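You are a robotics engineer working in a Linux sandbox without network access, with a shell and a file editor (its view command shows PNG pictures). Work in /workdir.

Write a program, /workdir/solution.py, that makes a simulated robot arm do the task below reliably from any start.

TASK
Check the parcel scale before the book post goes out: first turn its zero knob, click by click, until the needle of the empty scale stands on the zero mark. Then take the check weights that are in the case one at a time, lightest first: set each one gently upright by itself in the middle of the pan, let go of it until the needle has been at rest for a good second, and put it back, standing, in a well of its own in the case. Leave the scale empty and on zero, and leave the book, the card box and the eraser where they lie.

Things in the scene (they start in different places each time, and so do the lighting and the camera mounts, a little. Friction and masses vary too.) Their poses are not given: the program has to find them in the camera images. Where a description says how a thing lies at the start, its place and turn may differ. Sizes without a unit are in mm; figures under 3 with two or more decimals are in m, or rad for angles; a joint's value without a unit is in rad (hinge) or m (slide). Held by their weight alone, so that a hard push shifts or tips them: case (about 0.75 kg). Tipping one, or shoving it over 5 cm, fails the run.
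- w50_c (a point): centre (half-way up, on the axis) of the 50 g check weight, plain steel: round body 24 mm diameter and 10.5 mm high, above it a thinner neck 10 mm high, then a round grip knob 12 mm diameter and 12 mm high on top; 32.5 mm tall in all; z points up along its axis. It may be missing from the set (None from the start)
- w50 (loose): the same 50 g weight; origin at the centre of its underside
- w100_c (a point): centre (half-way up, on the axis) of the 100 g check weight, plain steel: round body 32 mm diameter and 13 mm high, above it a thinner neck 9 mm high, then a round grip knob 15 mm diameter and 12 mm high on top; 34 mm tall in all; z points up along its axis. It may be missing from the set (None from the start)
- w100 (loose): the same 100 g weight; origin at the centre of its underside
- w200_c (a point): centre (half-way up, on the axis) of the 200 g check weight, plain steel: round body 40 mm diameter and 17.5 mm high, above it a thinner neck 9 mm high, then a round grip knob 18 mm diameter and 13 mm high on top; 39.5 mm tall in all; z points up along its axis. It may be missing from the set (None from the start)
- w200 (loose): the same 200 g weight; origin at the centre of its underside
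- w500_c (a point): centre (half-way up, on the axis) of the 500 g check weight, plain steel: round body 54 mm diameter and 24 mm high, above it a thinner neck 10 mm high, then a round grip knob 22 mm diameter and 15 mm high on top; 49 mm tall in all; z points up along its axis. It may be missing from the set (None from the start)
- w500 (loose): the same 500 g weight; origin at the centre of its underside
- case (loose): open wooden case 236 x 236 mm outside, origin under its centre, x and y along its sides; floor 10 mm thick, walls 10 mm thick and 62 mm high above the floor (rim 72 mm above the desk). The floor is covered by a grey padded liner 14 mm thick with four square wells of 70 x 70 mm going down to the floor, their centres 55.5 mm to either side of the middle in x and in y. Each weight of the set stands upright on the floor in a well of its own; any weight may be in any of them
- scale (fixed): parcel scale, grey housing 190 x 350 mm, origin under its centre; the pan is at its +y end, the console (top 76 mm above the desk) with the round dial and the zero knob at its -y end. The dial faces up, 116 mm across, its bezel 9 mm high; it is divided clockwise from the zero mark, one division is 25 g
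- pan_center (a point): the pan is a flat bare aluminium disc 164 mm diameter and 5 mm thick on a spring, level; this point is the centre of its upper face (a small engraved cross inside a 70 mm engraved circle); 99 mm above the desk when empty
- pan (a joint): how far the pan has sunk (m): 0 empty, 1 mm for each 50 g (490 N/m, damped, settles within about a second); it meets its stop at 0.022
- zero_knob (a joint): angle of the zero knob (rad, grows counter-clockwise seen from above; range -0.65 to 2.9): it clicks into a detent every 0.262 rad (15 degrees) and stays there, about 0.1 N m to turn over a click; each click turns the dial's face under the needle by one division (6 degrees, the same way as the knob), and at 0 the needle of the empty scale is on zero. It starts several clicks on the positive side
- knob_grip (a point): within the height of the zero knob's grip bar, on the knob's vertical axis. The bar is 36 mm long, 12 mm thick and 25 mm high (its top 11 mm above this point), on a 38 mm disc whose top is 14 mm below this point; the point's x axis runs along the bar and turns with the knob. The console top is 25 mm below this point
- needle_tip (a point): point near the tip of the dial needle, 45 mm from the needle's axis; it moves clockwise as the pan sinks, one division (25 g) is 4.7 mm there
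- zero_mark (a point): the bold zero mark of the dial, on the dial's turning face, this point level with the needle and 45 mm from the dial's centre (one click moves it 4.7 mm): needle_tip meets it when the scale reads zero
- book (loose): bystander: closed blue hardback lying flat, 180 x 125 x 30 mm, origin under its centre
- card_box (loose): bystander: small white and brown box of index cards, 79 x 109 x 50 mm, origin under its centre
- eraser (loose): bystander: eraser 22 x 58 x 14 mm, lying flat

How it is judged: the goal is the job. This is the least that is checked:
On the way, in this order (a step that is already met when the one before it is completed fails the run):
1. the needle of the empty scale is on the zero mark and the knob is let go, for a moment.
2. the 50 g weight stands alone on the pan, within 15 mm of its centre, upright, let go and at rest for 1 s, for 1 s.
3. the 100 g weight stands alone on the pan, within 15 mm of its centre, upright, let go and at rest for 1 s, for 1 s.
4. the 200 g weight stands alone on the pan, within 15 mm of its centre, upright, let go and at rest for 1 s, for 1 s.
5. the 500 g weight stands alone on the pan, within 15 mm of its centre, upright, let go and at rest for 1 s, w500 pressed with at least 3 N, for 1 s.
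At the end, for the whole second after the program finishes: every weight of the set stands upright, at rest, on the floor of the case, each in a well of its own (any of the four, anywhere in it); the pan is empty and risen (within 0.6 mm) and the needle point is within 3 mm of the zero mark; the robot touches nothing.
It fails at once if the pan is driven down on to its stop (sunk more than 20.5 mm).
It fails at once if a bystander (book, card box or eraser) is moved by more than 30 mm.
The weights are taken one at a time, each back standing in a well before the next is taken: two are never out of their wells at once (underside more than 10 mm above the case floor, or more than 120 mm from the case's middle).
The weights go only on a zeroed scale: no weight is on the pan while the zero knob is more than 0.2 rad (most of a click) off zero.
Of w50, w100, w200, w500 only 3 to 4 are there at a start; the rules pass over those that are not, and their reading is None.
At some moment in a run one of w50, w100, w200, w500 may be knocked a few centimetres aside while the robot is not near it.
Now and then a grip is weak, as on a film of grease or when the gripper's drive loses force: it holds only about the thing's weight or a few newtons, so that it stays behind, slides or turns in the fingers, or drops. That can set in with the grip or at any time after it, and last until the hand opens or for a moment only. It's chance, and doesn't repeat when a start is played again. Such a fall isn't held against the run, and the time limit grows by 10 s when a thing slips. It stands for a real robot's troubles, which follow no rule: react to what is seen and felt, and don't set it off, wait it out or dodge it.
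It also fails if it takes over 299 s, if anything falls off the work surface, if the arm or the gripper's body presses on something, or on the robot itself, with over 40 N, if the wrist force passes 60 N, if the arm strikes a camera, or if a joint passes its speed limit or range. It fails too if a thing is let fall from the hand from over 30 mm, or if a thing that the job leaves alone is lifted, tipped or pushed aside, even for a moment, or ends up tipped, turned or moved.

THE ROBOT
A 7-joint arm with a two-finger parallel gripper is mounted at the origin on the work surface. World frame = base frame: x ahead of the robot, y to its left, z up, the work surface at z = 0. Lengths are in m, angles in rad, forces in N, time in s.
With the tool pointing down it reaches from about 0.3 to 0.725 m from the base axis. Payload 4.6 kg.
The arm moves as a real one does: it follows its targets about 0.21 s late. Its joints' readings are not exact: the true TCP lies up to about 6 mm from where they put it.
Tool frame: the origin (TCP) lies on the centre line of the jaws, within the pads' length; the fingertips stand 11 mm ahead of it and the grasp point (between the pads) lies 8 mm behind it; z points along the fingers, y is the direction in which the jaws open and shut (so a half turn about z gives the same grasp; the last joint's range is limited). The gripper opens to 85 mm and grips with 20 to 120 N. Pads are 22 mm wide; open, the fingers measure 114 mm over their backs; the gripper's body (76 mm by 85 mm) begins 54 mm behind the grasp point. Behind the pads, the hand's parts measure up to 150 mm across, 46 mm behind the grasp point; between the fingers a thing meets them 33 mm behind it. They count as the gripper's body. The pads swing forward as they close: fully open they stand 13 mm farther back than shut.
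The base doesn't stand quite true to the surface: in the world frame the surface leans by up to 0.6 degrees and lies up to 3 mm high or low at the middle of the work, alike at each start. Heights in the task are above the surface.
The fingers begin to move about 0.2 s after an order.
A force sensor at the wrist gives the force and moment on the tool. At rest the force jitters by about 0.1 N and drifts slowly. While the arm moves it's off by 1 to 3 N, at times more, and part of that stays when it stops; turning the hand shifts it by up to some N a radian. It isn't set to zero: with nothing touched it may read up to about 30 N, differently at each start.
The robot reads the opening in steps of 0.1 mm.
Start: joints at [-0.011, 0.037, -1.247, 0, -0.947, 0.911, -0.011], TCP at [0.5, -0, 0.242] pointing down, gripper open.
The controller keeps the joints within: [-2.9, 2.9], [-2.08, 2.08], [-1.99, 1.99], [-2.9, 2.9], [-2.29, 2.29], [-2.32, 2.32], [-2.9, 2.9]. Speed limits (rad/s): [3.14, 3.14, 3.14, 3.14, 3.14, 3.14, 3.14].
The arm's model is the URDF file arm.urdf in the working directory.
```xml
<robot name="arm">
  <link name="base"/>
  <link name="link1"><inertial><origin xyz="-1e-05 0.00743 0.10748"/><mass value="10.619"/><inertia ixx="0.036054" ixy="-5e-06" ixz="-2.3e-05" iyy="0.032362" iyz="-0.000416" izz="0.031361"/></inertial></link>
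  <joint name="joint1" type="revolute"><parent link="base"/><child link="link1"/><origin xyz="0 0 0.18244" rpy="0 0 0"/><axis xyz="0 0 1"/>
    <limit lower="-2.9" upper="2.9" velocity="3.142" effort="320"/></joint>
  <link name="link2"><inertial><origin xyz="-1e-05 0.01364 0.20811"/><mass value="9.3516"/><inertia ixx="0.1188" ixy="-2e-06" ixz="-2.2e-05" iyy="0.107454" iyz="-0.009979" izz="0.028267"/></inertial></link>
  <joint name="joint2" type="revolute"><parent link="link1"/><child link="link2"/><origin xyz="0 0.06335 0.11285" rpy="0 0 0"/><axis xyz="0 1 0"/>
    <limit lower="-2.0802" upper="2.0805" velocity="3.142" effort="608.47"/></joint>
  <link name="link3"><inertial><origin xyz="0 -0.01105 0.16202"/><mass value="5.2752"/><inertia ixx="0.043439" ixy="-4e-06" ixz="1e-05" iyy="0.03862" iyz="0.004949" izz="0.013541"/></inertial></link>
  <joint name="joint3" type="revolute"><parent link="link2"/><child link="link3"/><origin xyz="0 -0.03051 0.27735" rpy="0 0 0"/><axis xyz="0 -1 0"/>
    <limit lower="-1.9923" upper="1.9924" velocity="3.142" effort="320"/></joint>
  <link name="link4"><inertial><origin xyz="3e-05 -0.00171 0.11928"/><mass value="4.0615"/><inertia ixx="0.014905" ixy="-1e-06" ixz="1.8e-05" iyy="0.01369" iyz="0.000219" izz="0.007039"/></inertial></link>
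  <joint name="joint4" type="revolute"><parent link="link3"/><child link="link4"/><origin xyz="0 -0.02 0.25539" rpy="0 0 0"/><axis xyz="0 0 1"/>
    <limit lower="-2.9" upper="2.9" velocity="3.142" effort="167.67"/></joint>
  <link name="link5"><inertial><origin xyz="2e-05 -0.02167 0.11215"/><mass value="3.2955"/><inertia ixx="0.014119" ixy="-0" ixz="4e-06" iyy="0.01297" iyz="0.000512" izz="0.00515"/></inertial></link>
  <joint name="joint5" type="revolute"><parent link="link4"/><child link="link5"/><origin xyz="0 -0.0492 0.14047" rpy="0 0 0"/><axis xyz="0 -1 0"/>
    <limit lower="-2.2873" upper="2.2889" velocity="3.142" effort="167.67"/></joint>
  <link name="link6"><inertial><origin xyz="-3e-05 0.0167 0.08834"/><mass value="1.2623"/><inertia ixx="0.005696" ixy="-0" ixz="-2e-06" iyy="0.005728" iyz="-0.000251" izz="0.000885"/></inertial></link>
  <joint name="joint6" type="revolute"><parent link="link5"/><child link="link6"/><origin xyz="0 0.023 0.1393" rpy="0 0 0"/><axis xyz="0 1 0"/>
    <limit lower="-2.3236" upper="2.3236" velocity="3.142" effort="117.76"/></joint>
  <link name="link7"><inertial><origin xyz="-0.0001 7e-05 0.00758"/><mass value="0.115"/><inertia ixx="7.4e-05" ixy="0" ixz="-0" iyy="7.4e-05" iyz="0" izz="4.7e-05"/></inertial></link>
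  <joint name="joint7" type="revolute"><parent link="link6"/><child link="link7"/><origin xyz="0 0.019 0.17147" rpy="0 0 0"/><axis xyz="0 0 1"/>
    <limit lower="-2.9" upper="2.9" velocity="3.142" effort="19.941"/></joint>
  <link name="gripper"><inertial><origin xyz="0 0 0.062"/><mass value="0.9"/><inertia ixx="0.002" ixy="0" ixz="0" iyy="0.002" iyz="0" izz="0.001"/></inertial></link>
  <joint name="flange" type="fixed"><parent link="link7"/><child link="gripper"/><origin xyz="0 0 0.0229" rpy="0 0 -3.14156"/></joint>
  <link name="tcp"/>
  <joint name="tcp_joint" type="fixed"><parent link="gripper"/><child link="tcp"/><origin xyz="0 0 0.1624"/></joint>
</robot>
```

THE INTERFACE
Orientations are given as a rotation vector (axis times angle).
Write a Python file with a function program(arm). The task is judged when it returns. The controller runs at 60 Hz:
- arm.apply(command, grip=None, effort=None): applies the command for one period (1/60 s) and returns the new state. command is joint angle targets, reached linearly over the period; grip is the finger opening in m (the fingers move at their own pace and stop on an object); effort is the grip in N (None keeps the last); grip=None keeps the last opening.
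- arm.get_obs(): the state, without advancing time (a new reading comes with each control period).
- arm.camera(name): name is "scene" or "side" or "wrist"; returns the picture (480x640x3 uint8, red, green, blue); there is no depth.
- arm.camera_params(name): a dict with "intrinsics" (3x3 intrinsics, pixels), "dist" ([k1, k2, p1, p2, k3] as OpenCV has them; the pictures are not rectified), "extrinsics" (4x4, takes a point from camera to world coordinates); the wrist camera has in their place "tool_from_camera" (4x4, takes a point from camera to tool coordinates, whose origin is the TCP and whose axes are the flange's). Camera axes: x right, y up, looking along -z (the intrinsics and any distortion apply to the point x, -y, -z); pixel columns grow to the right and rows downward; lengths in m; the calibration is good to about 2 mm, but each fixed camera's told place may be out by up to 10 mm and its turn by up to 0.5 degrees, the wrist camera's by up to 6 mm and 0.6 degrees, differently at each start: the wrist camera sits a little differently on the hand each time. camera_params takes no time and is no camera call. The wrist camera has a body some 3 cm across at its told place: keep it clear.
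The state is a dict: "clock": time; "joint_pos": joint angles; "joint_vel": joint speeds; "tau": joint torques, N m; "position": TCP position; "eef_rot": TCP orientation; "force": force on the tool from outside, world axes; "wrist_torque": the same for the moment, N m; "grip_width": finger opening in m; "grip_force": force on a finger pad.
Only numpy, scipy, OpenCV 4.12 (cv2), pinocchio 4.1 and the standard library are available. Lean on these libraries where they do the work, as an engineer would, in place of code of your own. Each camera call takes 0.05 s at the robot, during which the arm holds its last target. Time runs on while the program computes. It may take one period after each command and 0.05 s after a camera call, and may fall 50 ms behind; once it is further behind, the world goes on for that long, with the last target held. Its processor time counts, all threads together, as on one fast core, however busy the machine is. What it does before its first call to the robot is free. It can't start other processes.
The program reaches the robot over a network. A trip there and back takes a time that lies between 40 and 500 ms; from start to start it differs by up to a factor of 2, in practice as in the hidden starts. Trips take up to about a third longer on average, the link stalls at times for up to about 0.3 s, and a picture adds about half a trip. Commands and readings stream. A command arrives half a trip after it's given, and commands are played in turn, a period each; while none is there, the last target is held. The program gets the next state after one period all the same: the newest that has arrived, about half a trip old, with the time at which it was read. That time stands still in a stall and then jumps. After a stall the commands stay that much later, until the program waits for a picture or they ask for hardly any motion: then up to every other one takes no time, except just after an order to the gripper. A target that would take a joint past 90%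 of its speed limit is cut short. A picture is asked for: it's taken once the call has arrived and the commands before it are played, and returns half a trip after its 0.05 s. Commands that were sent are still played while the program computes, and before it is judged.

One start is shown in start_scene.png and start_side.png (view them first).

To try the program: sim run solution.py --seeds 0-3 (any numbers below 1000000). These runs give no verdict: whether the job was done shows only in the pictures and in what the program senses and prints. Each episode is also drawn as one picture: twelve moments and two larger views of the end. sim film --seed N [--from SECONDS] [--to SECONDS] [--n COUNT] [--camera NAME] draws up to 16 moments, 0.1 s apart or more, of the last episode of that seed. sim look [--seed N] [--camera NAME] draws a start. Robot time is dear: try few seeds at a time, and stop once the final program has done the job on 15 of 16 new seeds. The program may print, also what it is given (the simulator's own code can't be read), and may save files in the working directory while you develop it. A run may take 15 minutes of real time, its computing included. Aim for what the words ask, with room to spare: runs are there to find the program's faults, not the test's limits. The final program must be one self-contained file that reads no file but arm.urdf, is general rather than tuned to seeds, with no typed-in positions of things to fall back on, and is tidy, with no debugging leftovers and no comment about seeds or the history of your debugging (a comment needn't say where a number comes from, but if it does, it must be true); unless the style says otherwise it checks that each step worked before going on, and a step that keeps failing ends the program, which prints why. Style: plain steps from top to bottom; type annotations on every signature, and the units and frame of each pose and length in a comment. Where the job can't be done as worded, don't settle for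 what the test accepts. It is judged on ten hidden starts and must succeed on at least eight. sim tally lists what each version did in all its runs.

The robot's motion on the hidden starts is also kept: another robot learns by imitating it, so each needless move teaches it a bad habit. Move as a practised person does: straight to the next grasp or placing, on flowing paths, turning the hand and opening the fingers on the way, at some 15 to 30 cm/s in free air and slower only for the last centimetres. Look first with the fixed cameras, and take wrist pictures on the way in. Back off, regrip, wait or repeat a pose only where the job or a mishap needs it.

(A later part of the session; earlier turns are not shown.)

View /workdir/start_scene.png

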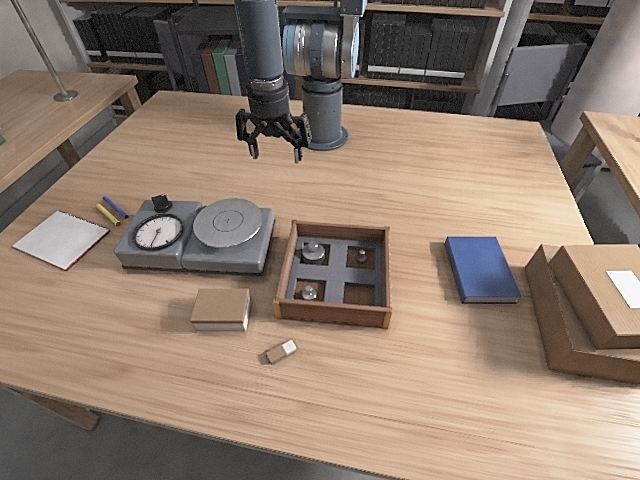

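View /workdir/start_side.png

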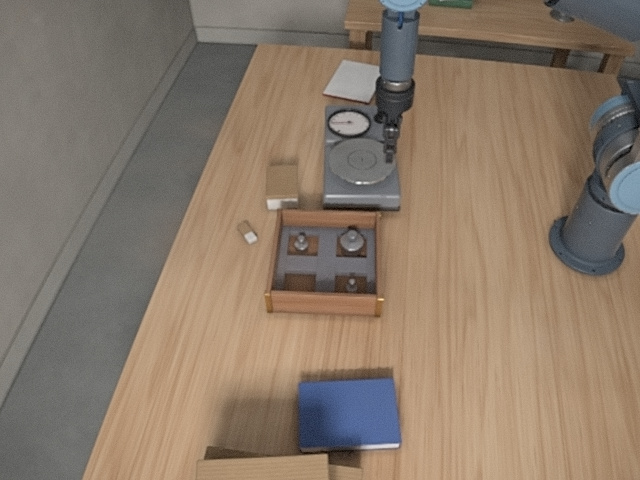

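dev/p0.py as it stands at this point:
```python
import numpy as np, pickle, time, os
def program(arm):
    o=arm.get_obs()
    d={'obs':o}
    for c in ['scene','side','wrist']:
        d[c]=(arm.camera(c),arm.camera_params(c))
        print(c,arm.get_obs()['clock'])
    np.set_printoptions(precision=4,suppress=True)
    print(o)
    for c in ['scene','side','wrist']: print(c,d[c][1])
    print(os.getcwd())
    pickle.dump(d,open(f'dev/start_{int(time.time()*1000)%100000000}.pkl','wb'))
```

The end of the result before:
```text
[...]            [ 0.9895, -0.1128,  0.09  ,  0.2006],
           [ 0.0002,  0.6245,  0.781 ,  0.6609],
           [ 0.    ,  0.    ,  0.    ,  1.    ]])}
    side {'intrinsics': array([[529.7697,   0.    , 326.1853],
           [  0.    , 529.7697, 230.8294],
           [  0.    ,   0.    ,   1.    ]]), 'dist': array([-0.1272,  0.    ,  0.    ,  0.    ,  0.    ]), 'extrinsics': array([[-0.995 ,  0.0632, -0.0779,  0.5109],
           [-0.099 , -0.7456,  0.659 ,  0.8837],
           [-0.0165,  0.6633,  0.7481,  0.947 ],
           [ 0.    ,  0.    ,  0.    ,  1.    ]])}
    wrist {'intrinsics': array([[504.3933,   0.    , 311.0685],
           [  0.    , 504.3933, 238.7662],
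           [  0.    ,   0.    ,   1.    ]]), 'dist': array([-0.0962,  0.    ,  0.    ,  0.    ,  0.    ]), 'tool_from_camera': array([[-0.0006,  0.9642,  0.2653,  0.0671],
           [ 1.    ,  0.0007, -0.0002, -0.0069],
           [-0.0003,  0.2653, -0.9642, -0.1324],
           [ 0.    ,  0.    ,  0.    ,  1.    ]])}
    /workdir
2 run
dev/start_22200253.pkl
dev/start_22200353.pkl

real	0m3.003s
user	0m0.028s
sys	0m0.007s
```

```bash
cd /workdir; rm dev/start_*.pkl; cat > dev/p0.py <<'E'
import numpy as np, pickle, time, glob
def program(arm):
    o=arm.get_obs()
    d={'obs':o}
    t=[]
    for c in ['scene','side','wrist']:
        d[c]=(arm.camera(c),arm.camera_params(c)); t.append(arm.get_obs()['clock'])
    n=time.time_ns()
    print(n,np.round(t,2),d['wrist'][1]['tool_from_camera'][:3,3],d['wrist'][1]['intrinsics'][0])
    pickle.dump(d,open(f'dev/start_{n}.pkl','wb'))
E
sim run dev/p0.py --seeds 0-15 > dev/o.txt; grep -E "^seed|^    1" dev/o.txt | paste - - | tee dev/o2.txt; awk '{gsub(":","",$2); for(i=1;i<=NF;i++) if(length($i)==19) system("mv dev/start_"$i".pkl dev/s"$2".pkl")}' dev/o2.txt; ls dev/*.pkl
cat > dev/t1.py <<'E'
import pickle,cv2,numpy as np
def proj(P,p,T):
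    q=(P-T[:3,3])@T[:3,:3]; x=q[...,0]/-q[...,2]; y=q[...,1]/q[...,2]; k=1+p['dist'][0]*(x*x+y*y);K=p['intrinsics']
    return np.stack([K[0,0]*x*k+K[0,2],K[1,1]*y*k+K[1,2]],-1)
rows=[]
for s in (0,1):
    d=pickle.load(open(f'dev/s{s}.pkl','rb')); r=[]
    for c in ('scene','side'):
        im,p=d[c]
        X,Y=np.meshgrid(np.arange(0.3,0.8,0.001),np.arange(-0.5,0.4,0.001),indexing='ij')
        uv=proj(np.stack([X,Y,X*0+0.085],-1),p,p['extrinsics']).astype('f4')
        r.append(cv2.remap(im,uv,None,cv2.INTER_CUBIC))
    rows.append(np.hstack(r))
cv2.imwrite('dev/a.png',np.vstack(rows)[...,::-1])
W=[pickle.load(open(f'dev/s{s}.pkl','rb'))['wrist'][0] for s in range(12)]
cv2.imwrite('dev/b.png',np.vstack([np.hstack(W[i*3:i*3+3]) for i in range(4)])[...,::-1])
E
python3 dev/t1.py
```

View /workdir/dev/a.png

View /workdir/dev/b.png

```text
seed 0: ran (1.79 s)	    1799222271934886212 [0.12 0.27 0.45] [ 0.06712795 -0.00687532 -0.13240831] [504.39326034   0.         311.06854013]
seed 1: ran (1.73 s)	    1799222272038309066 [0.11 0.25 0.4 ] [ 0.06712747 -0.00687046 -0.13240973] [504.39326034   0.         311.06854013]
seed 2: ran (1.8 s)	    1799222273374540651 [0.22 0.35 0.48] [ 0.06712804 -0.00686444 -0.13241152] [504.39326034   0.         311.06854013]
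seed 3: ran (1.68 s)	    1799222273189310319 [0.1  0.23 0.36] [ 0.06712666 -0.00687219 -0.13240918] [504.39326034   0.         311.06854013]
seed 4: ran (1.76 s)	    1799222275312598518 [0.12 0.28 0.41] [ 0.06712777 -0.00687034 -0.13240979] [504.39326034   0.         311.06854013]
seed 5: ran (1.82 s)	    1799222275315720770 [0.09 0.37 0.5 ] [ 0.06712804 -0.00686758 -0.13241061] [504.39326034   0.         311.06854013]
seed 6: ran (1.7 s)	    1799222276556369207 [0.1  0.27 0.38] [ 0.0671269  -0.00687118 -0.13240949] [504.39326034   0.         311.06854013]
seed 7: ran (1.65 s)	    1799222276599604528 [0.1  0.21 0.33] [ 0.06712538 -0.0068671  -0.1324106 ] [504.39326034   0.         311.06854013]
seed 8: ran (1.68 s)	    1799222278596320046 [0.11 0.24 0.36] [ 0.06712634 -0.00686398 -0.13241156] [504.39326034   0.         311.06854013]
seed 9: ran (1.71 s)	    1799222278557657389 [0.12 0.24 0.37] [ 0.06713401 -0.00686696 -0.13241108] [504.39326034   0.         311.06854013]
seed 10: ran (1.64 s)	    1799222279696993324 [0.09 0.21 0.32] [ 0.06712939 -0.00687262 -0.13240919] [504.39326034   0.         311.06854013]
seed 11: ran (1.66 s)	    1799222279815155178 [0.1  0.22 0.34] [ 0.06712734 -0.00686145 -0.13241233] [504.39326034   0.         311.06854013]
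seed 12: ran (1.67 s)	    1799222282333660899 [0.09 0.23 0.35] [ 0.06712705 -0.00687223 -0.13240919] [504.39326034   0.         311.06854013]
seed 13: ran (1.77 s)	    1799222282503222141 [0.11 0.27 0.42] [ 0.06713312 -0.00686435 -0.13241179] [504.39326034   0.         311.06854013]
seed 14: ran (1.65 s)	    1799222283495126140 [0.09 0.21 0.32] [ 0.06713021 -0.00687192 -0.13240944] [504.39326034   0.         311.06854013]
seed 15: ran (1.66 s)	    1799222283491188447 [0.09 0.22 0.34] [ 0.06712105 -0.00687162 -0.13240902] [504.39326034   0.         311.06854013]
dev/s0.pkl
dev/s1.pkl
dev/s10.pkl
dev/s11.pkl
dev/s12.pkl
dev/s13.pkl
dev/s14.pkl
dev/s15.pkl
dev/s2.pkl
dev/s3.pkl
dev/s4.pkl
dev/s5.pkl
dev/s6.pkl
dev/s7.pkl
dev/s8.pkl
dev/s9.pkl
```

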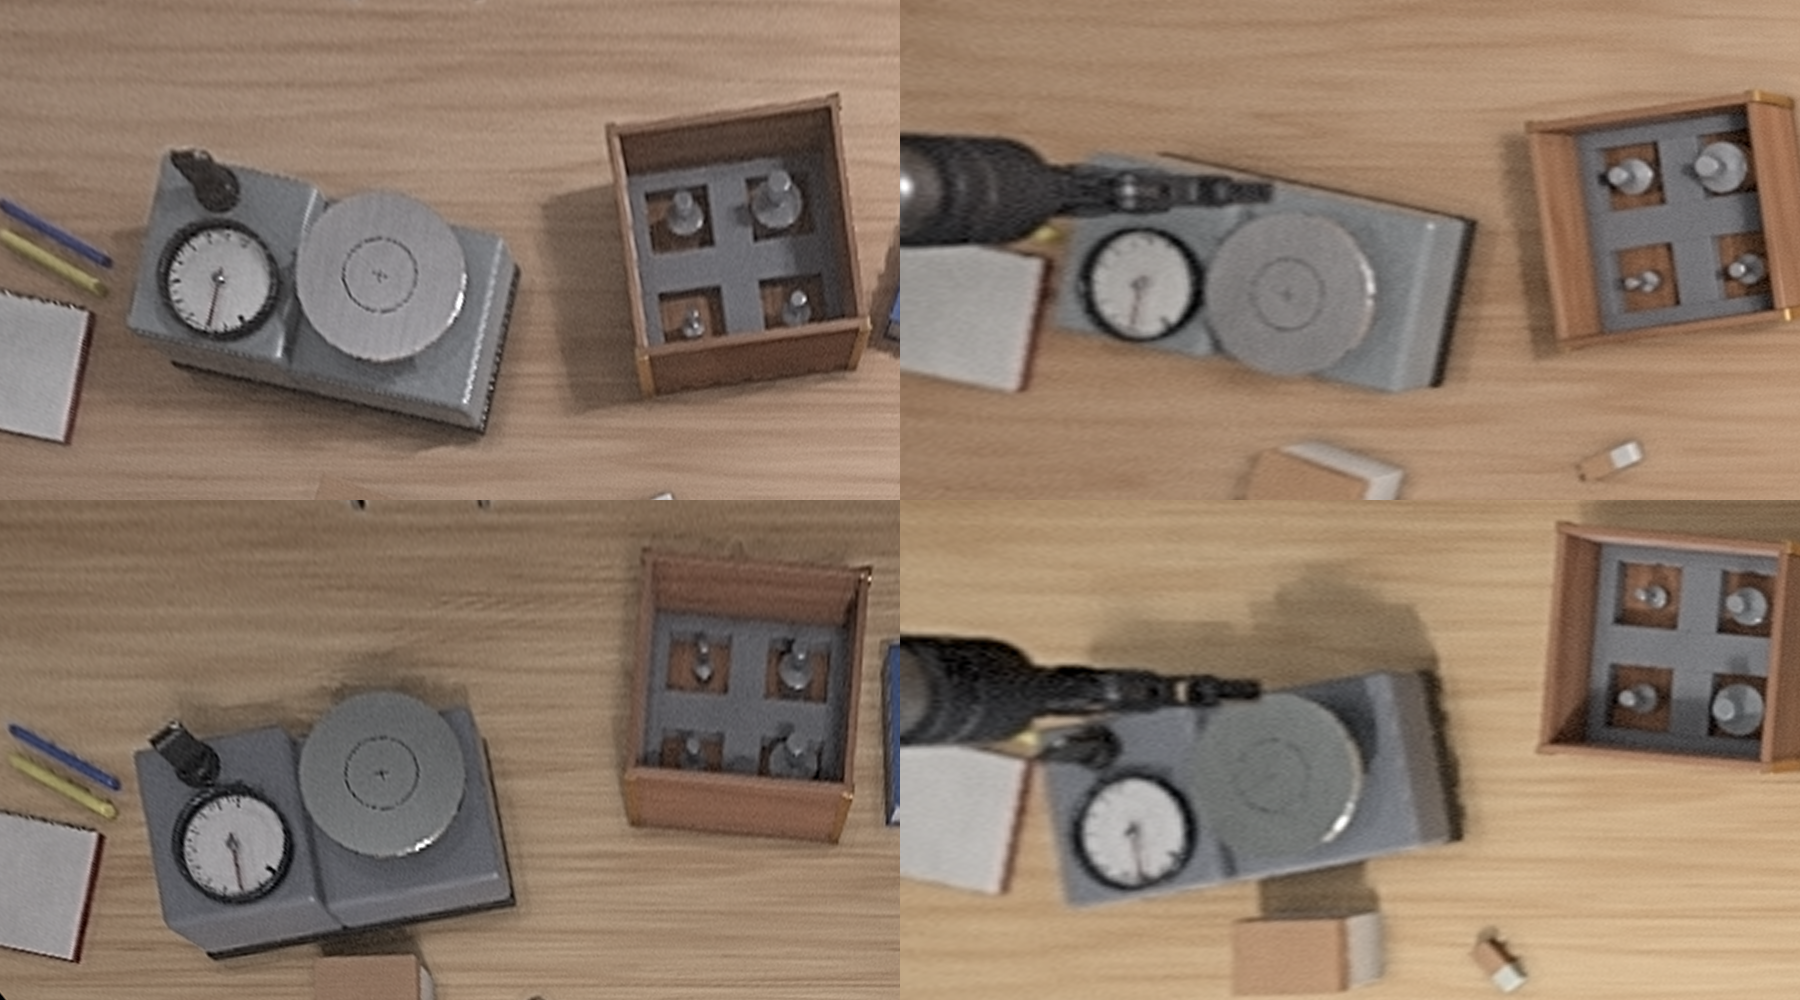

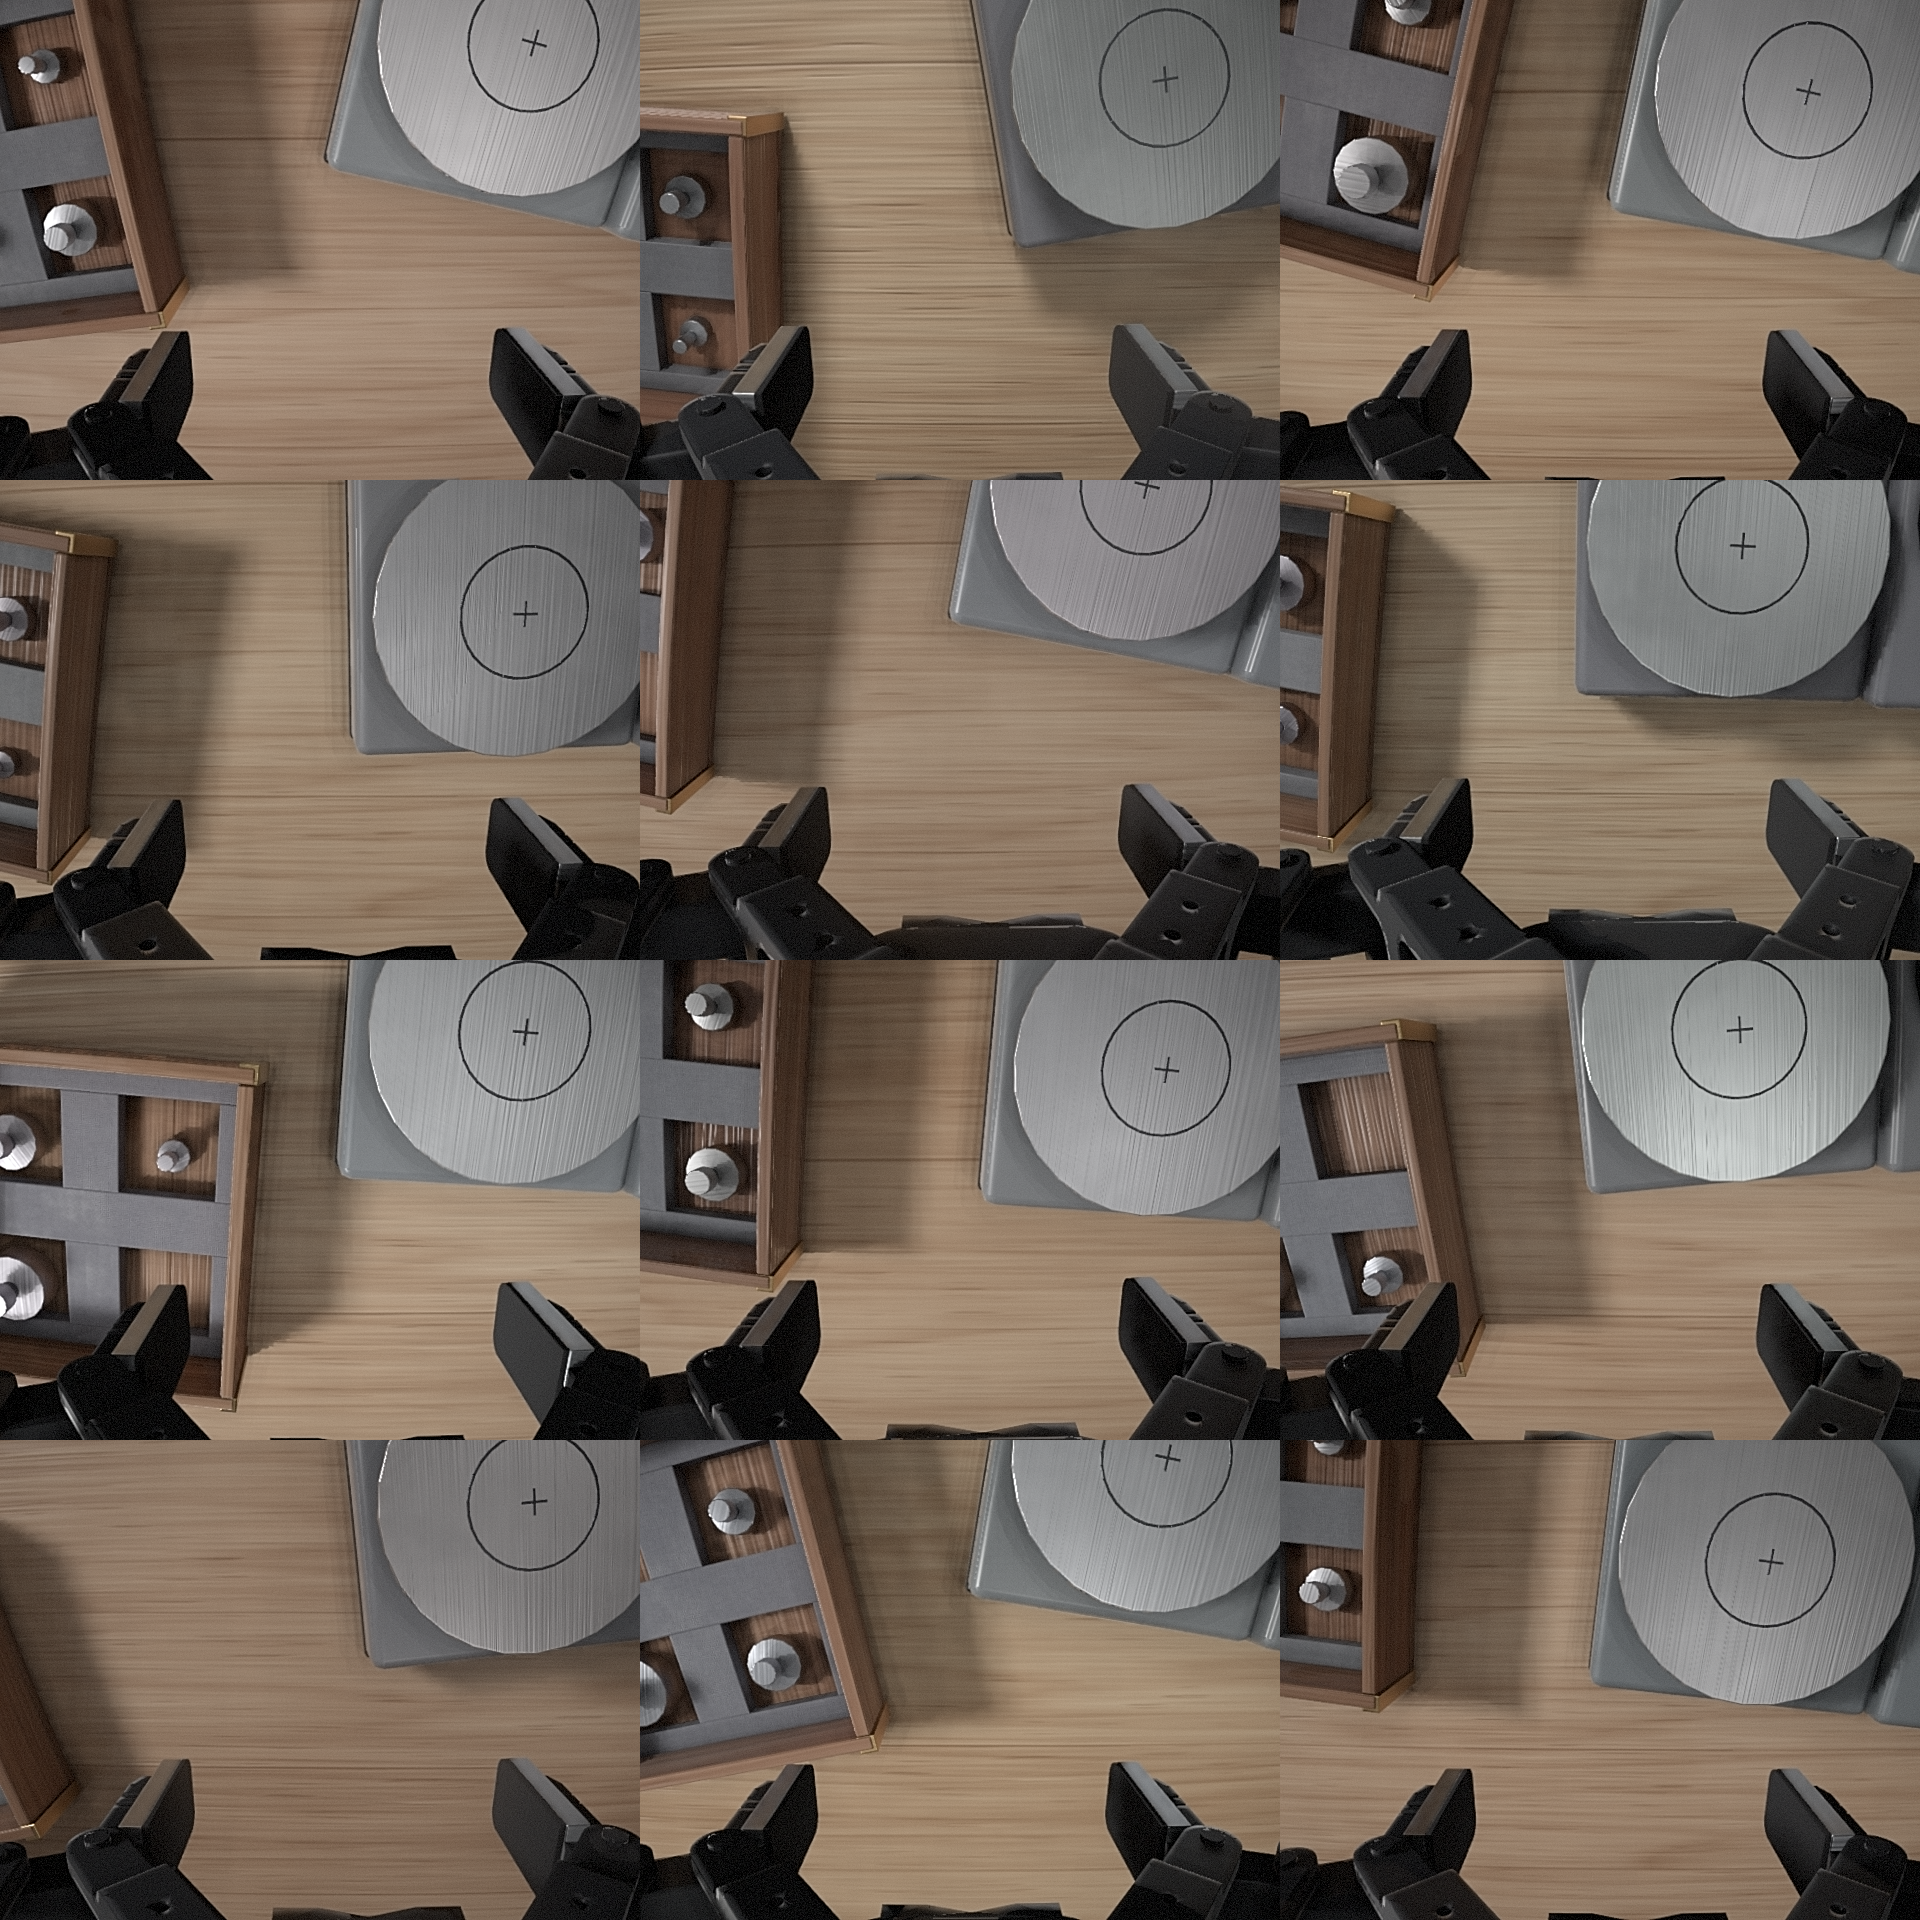

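```bash
cd /workdir; cat > dev/lib.py <<'E'
from __future__ import annotations
from dataclasses import dataclass
import cv2, numpy as np, pinocchio as pin
from scipy.optimize import least_squares
from scipy.spatial.transform import Rotation
from scipy import ndimage
DT=1/60
@dataclass
class View:
    image: np.ndarray
    K: np.ndarray
    dist: np.ndarray
    pose: np.ndarray
    def project(self,P):
        q=(P-self.pose[:3,3])@self.pose[:3,:3]
        xy=np.stack([q[...,0]/-q[...,2],q[...,1]/q[...,2]],-1)
        xy=xy*(1+self.dist[0]*(xy**2).sum(-1,keepdims=True))
        return xy*np.diag(self.K)[:2]+self.K[:2,2]
    def top(self,c,half,z,step):
        a=np.arange(-half,half+step/2,step)
        X,Y=np.meshgrid(c[0]+a,c[1]+a,indexing='ij')
        uv=self.project(np.stack([X,Y,np.full_like(X,z)],-1)).astype('f4')
        return cv2.remap(self.image,uv,None,cv2.INTER_LINEAR)
def mkview(im,p,obs=None):
    if 'extrinsics' in p: T=p['extrinsics']
    else:
        T=np.eye(4);T[:3,:3]=Rotation.from_rotvec(obs['eef_rot']).as_matrix();T[:3,3]=obs['position'];T=T@p['tool_from_camera']
    return View(im,p['intrinsics'],p['dist'],T)
def grid(half,step):
    a=np.arange(-half,half+step/2,step); return np.meshgrid(a,a,indexing='ij')
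def match(im,t):
    h=t.shape[0]//2
    return np.pad(cv2.matchTemplate(im.astype('f4'),t.astype('f4'),cv2.TM_CCOEFF_NORMED),h)
C=np.array([0.5,0.]);H=0.5
def find_scale(v):
    s=0.002
    X,Y=grid(H,s)
    g=cv2.cvtColor(v.top(C,H,0.082,s),cv2.COLOR_RGB2GRAY)
    r=np.hypot(*grid(0.06,s)); t=(r<0.05)*1.0-((r>=0.05)&(r<0.059))*1.5
    m=match(g,t); i=np.unravel_index(m.argmax(),m.shape); dial=C+[X[i],Y[i]]; sd=m.max()
    s=0.0015;X,Y=grid(0.22,s)
    g=cv2.cvtColor(v.top(dial,0.22,0.099,s),cv2.COLOR_RGB2GRAY)
    r=np.hypot(*grid(0.045,s)); t=-np.exp(-((r-0.035)/0.0015)**2)
    m=match(g,t); i=np.unravel_index(m.argmax(),m.shape); pan=dial+[X[i],Y[i]]
    return dial,pan,sd,m.max()
def greyness(im):
    f=im.astype('f4'); return np.clip(1-(f.max(-1)-f.min(-1))/(f.max(-1)+10)/0.35,0,1)
def find_case(vs):
    s=0.004;X,Y=grid(H,s)
    g=sum(greyness(v.top(C,H,0.024,s)) for v in vs)
    x,y=grid(0.14,s);best=(-1,)
    for a in np.radians(np.arange(-45,45,3)):
        u=abs(x*np.cos(a)+y*np.sin(a));w=abs(-x*np.sin(a)+y*np.cos(a))
        well=np.maximum(abs(u-0.0555),abs(w-0.0555))
        t=np.where(np.maximum(u,w)>0.108,0,np.where(well>0.035,1,np.where(well>0.018,0,0.6)))
        m=match(g,t); i=np.unravel_index(m.argmax(),m.shape)
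        if m.max()>best[0]: best=(m.max(),C+[X[i],Y[i]],a)
    return best
class Robot:
    def __init__(s,arm):
        s.arm=arm; s.model=pin.buildModelFromUrdf('arm.urdf'); s.data=s.model.createData(); s.f=s.model.getFrameId('tcp')
        s.obs=arm.get_obs(); s.q=np.array(s.obs['joint_pos']); s.q0=s.q.copy(); s.pose=np.r_[s.obs['position'],0.]; s.log=[]
    def ik(s,p):
        T=pin.SE3(Rotation.from_euler('xz',[np.pi,p[3]]).as_matrix(),p[:3].copy()); q=s.q.copy()
        row=np.array([0,0,0,0,1,1,0.])
        for _ in range(3):
            J=pin.computeFrameJacobian(s.model,s.data,q,s.f,pin.LOCAL); pin.framesForwardKinematics(s.model,s.data,q)
            e=pin.log6(s.data.oMf[s.f].actInv(T)).vector
            q+=np.linalg.solve(np.vstack([J,row]),np.r_[e,row@(s.q0-q)])
        return q
    def step(s,p,grip=None,effort=None):
        s.pose=np.array(p);s.q=s.ik(s.pose);s.obs=s.arm.apply(s.q,grip,effort); s.log.append((s.pose,s.obs))
    def move(s,p,v=0.25,grip=None):
        p=np.array(p,float);a=s.pose.copy();T=max(np.linalg.norm((p-a)[:3])/v,abs(p[3]-a[3])/1.2,0.3)*1.4;n=int(T/DT)
        for i in range(1,n+1):
            u=i/n;s.step(a+(p-a)*(10*u**3-15*u**4+6*u**5),grip)
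    def wait(s,t,grip=None,effort=None):
        for i in range(int(t/DT)): s.step(s.pose,grip,effort)
E
cat > dev/t2.py <<'E'
from lib import *
import pickle,time
np.set_printoptions(precision=3,suppress=True)
for s in range(16):
    d=pickle.load(open(f'dev/s{s}.pkl','rb')); vs=[mkview(*d[c]) for c in ('scene','side')]
    t=time.time();dial,pan,a,b=find_scale(vs[0]);t1=time.time();c=find_case(vs)
    print(s,dial,pan,np.array([a,b,np.linalg.norm(dial-pan),np.arctan2(*(pan-dial))]),c[1],np.array([c[0],c[2]]),np.array([t1-t,time.time()-t1]))
E
python3 dev/t2.py
```

```text
0 [ 0.578 -0.284] [ 0.586 -0.112] [0.814 0.689 0.172 0.047] [0.52  0.244] [0.683 0.157] [0.038 0.043]
1 [ 0.642 -0.268] [ 0.584 -0.111] [ 0.842  0.642  0.167 -0.355] [0.448 0.252] [ 0.695 -0.105] [0.029 0.044]
2 [ 0.574 -0.262] [ 0.575 -0.095] [0.873 0.628 0.167 0.003] [0.596 0.208] [ 0.654 -0.262] [0.028 0.038]
3 [ 0.586 -0.272] [ 0.551 -0.105] [ 0.847  0.651  0.171 -0.209] [0.5   0.284] [ 0.743 -0.209] [0.029 0.044]
4 [ 0.598 -0.274] [ 0.599 -0.101] [0.813 0.658 0.173 0.003] [0.544 0.296] [ 0.755 -0.209] [0.028 0.041]
5 [ 0.602 -0.246] [ 0.576 -0.077] [ 0.807  0.611  0.171 -0.156] [0.512 0.288] [ 0.702 -0.157] [0.031 0.043]
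6 [ 0.604 -0.272] [ 0.584 -0.103] [ 0.837  0.735  0.17  -0.121] [0.456 0.176] [ 0.665 -0.105] [0.027 0.039]
7 [ 0.566 -0.274] [ 0.55  -0.104] [ 0.824  0.696  0.171 -0.094] [0.552 0.236] [ 0.694 -0.105] [0.03  0.043]
8 [ 0.634 -0.236] [ 0.59  -0.072] [ 0.842  0.702  0.17  -0.265] [0.448 0.216] [0.642 0.105] [0.03  0.042]
9 [ 0.628 -0.262] [ 0.579 -0.101] [ 0.853  0.608  0.168 -0.295] [0.448 0.36 ] [0.596 0.262] [0.031 0.042]
10 [ 0.612 -0.27 ] [ 0.61  -0.101] [ 0.834  0.648  0.169 -0.015] [0.524 0.204] [0.651 0.209] [0.029 0.038]
11 [ 0.564 -0.26 ] [ 0.554 -0.091] [ 0.839  0.636  0.169 -0.059] [0.6   0.248] [ 0.714 -0.105] [0.03  0.042]
12 [ 0.616 -0.266] [ 0.612 -0.097] [ 0.848  0.697  0.169 -0.024] [0.584 0.2  ] [ 0.678 -0.157] [0.03 0.04]
13 [ 0.608 -0.244] [ 0.597 -0.074] [ 0.858  0.638  0.17  -0.068] [0.44  0.252] [ 0.7   -0.314] [0.031 0.043]
14 [ 0.626 -0.264] [ 0.589 -0.1  ] [ 0.861  0.65   0.168 -0.222] [0.632 0.24 ] [ 0.744 -0.105] [0.03  0.042]
15 [ 0.594 -0.244] [ 0.599 -0.077] [0.859 0.602 0.167 0.03 ] [0.436 0.244] [ 0.664 -0.105] [0.032 0.043]
```

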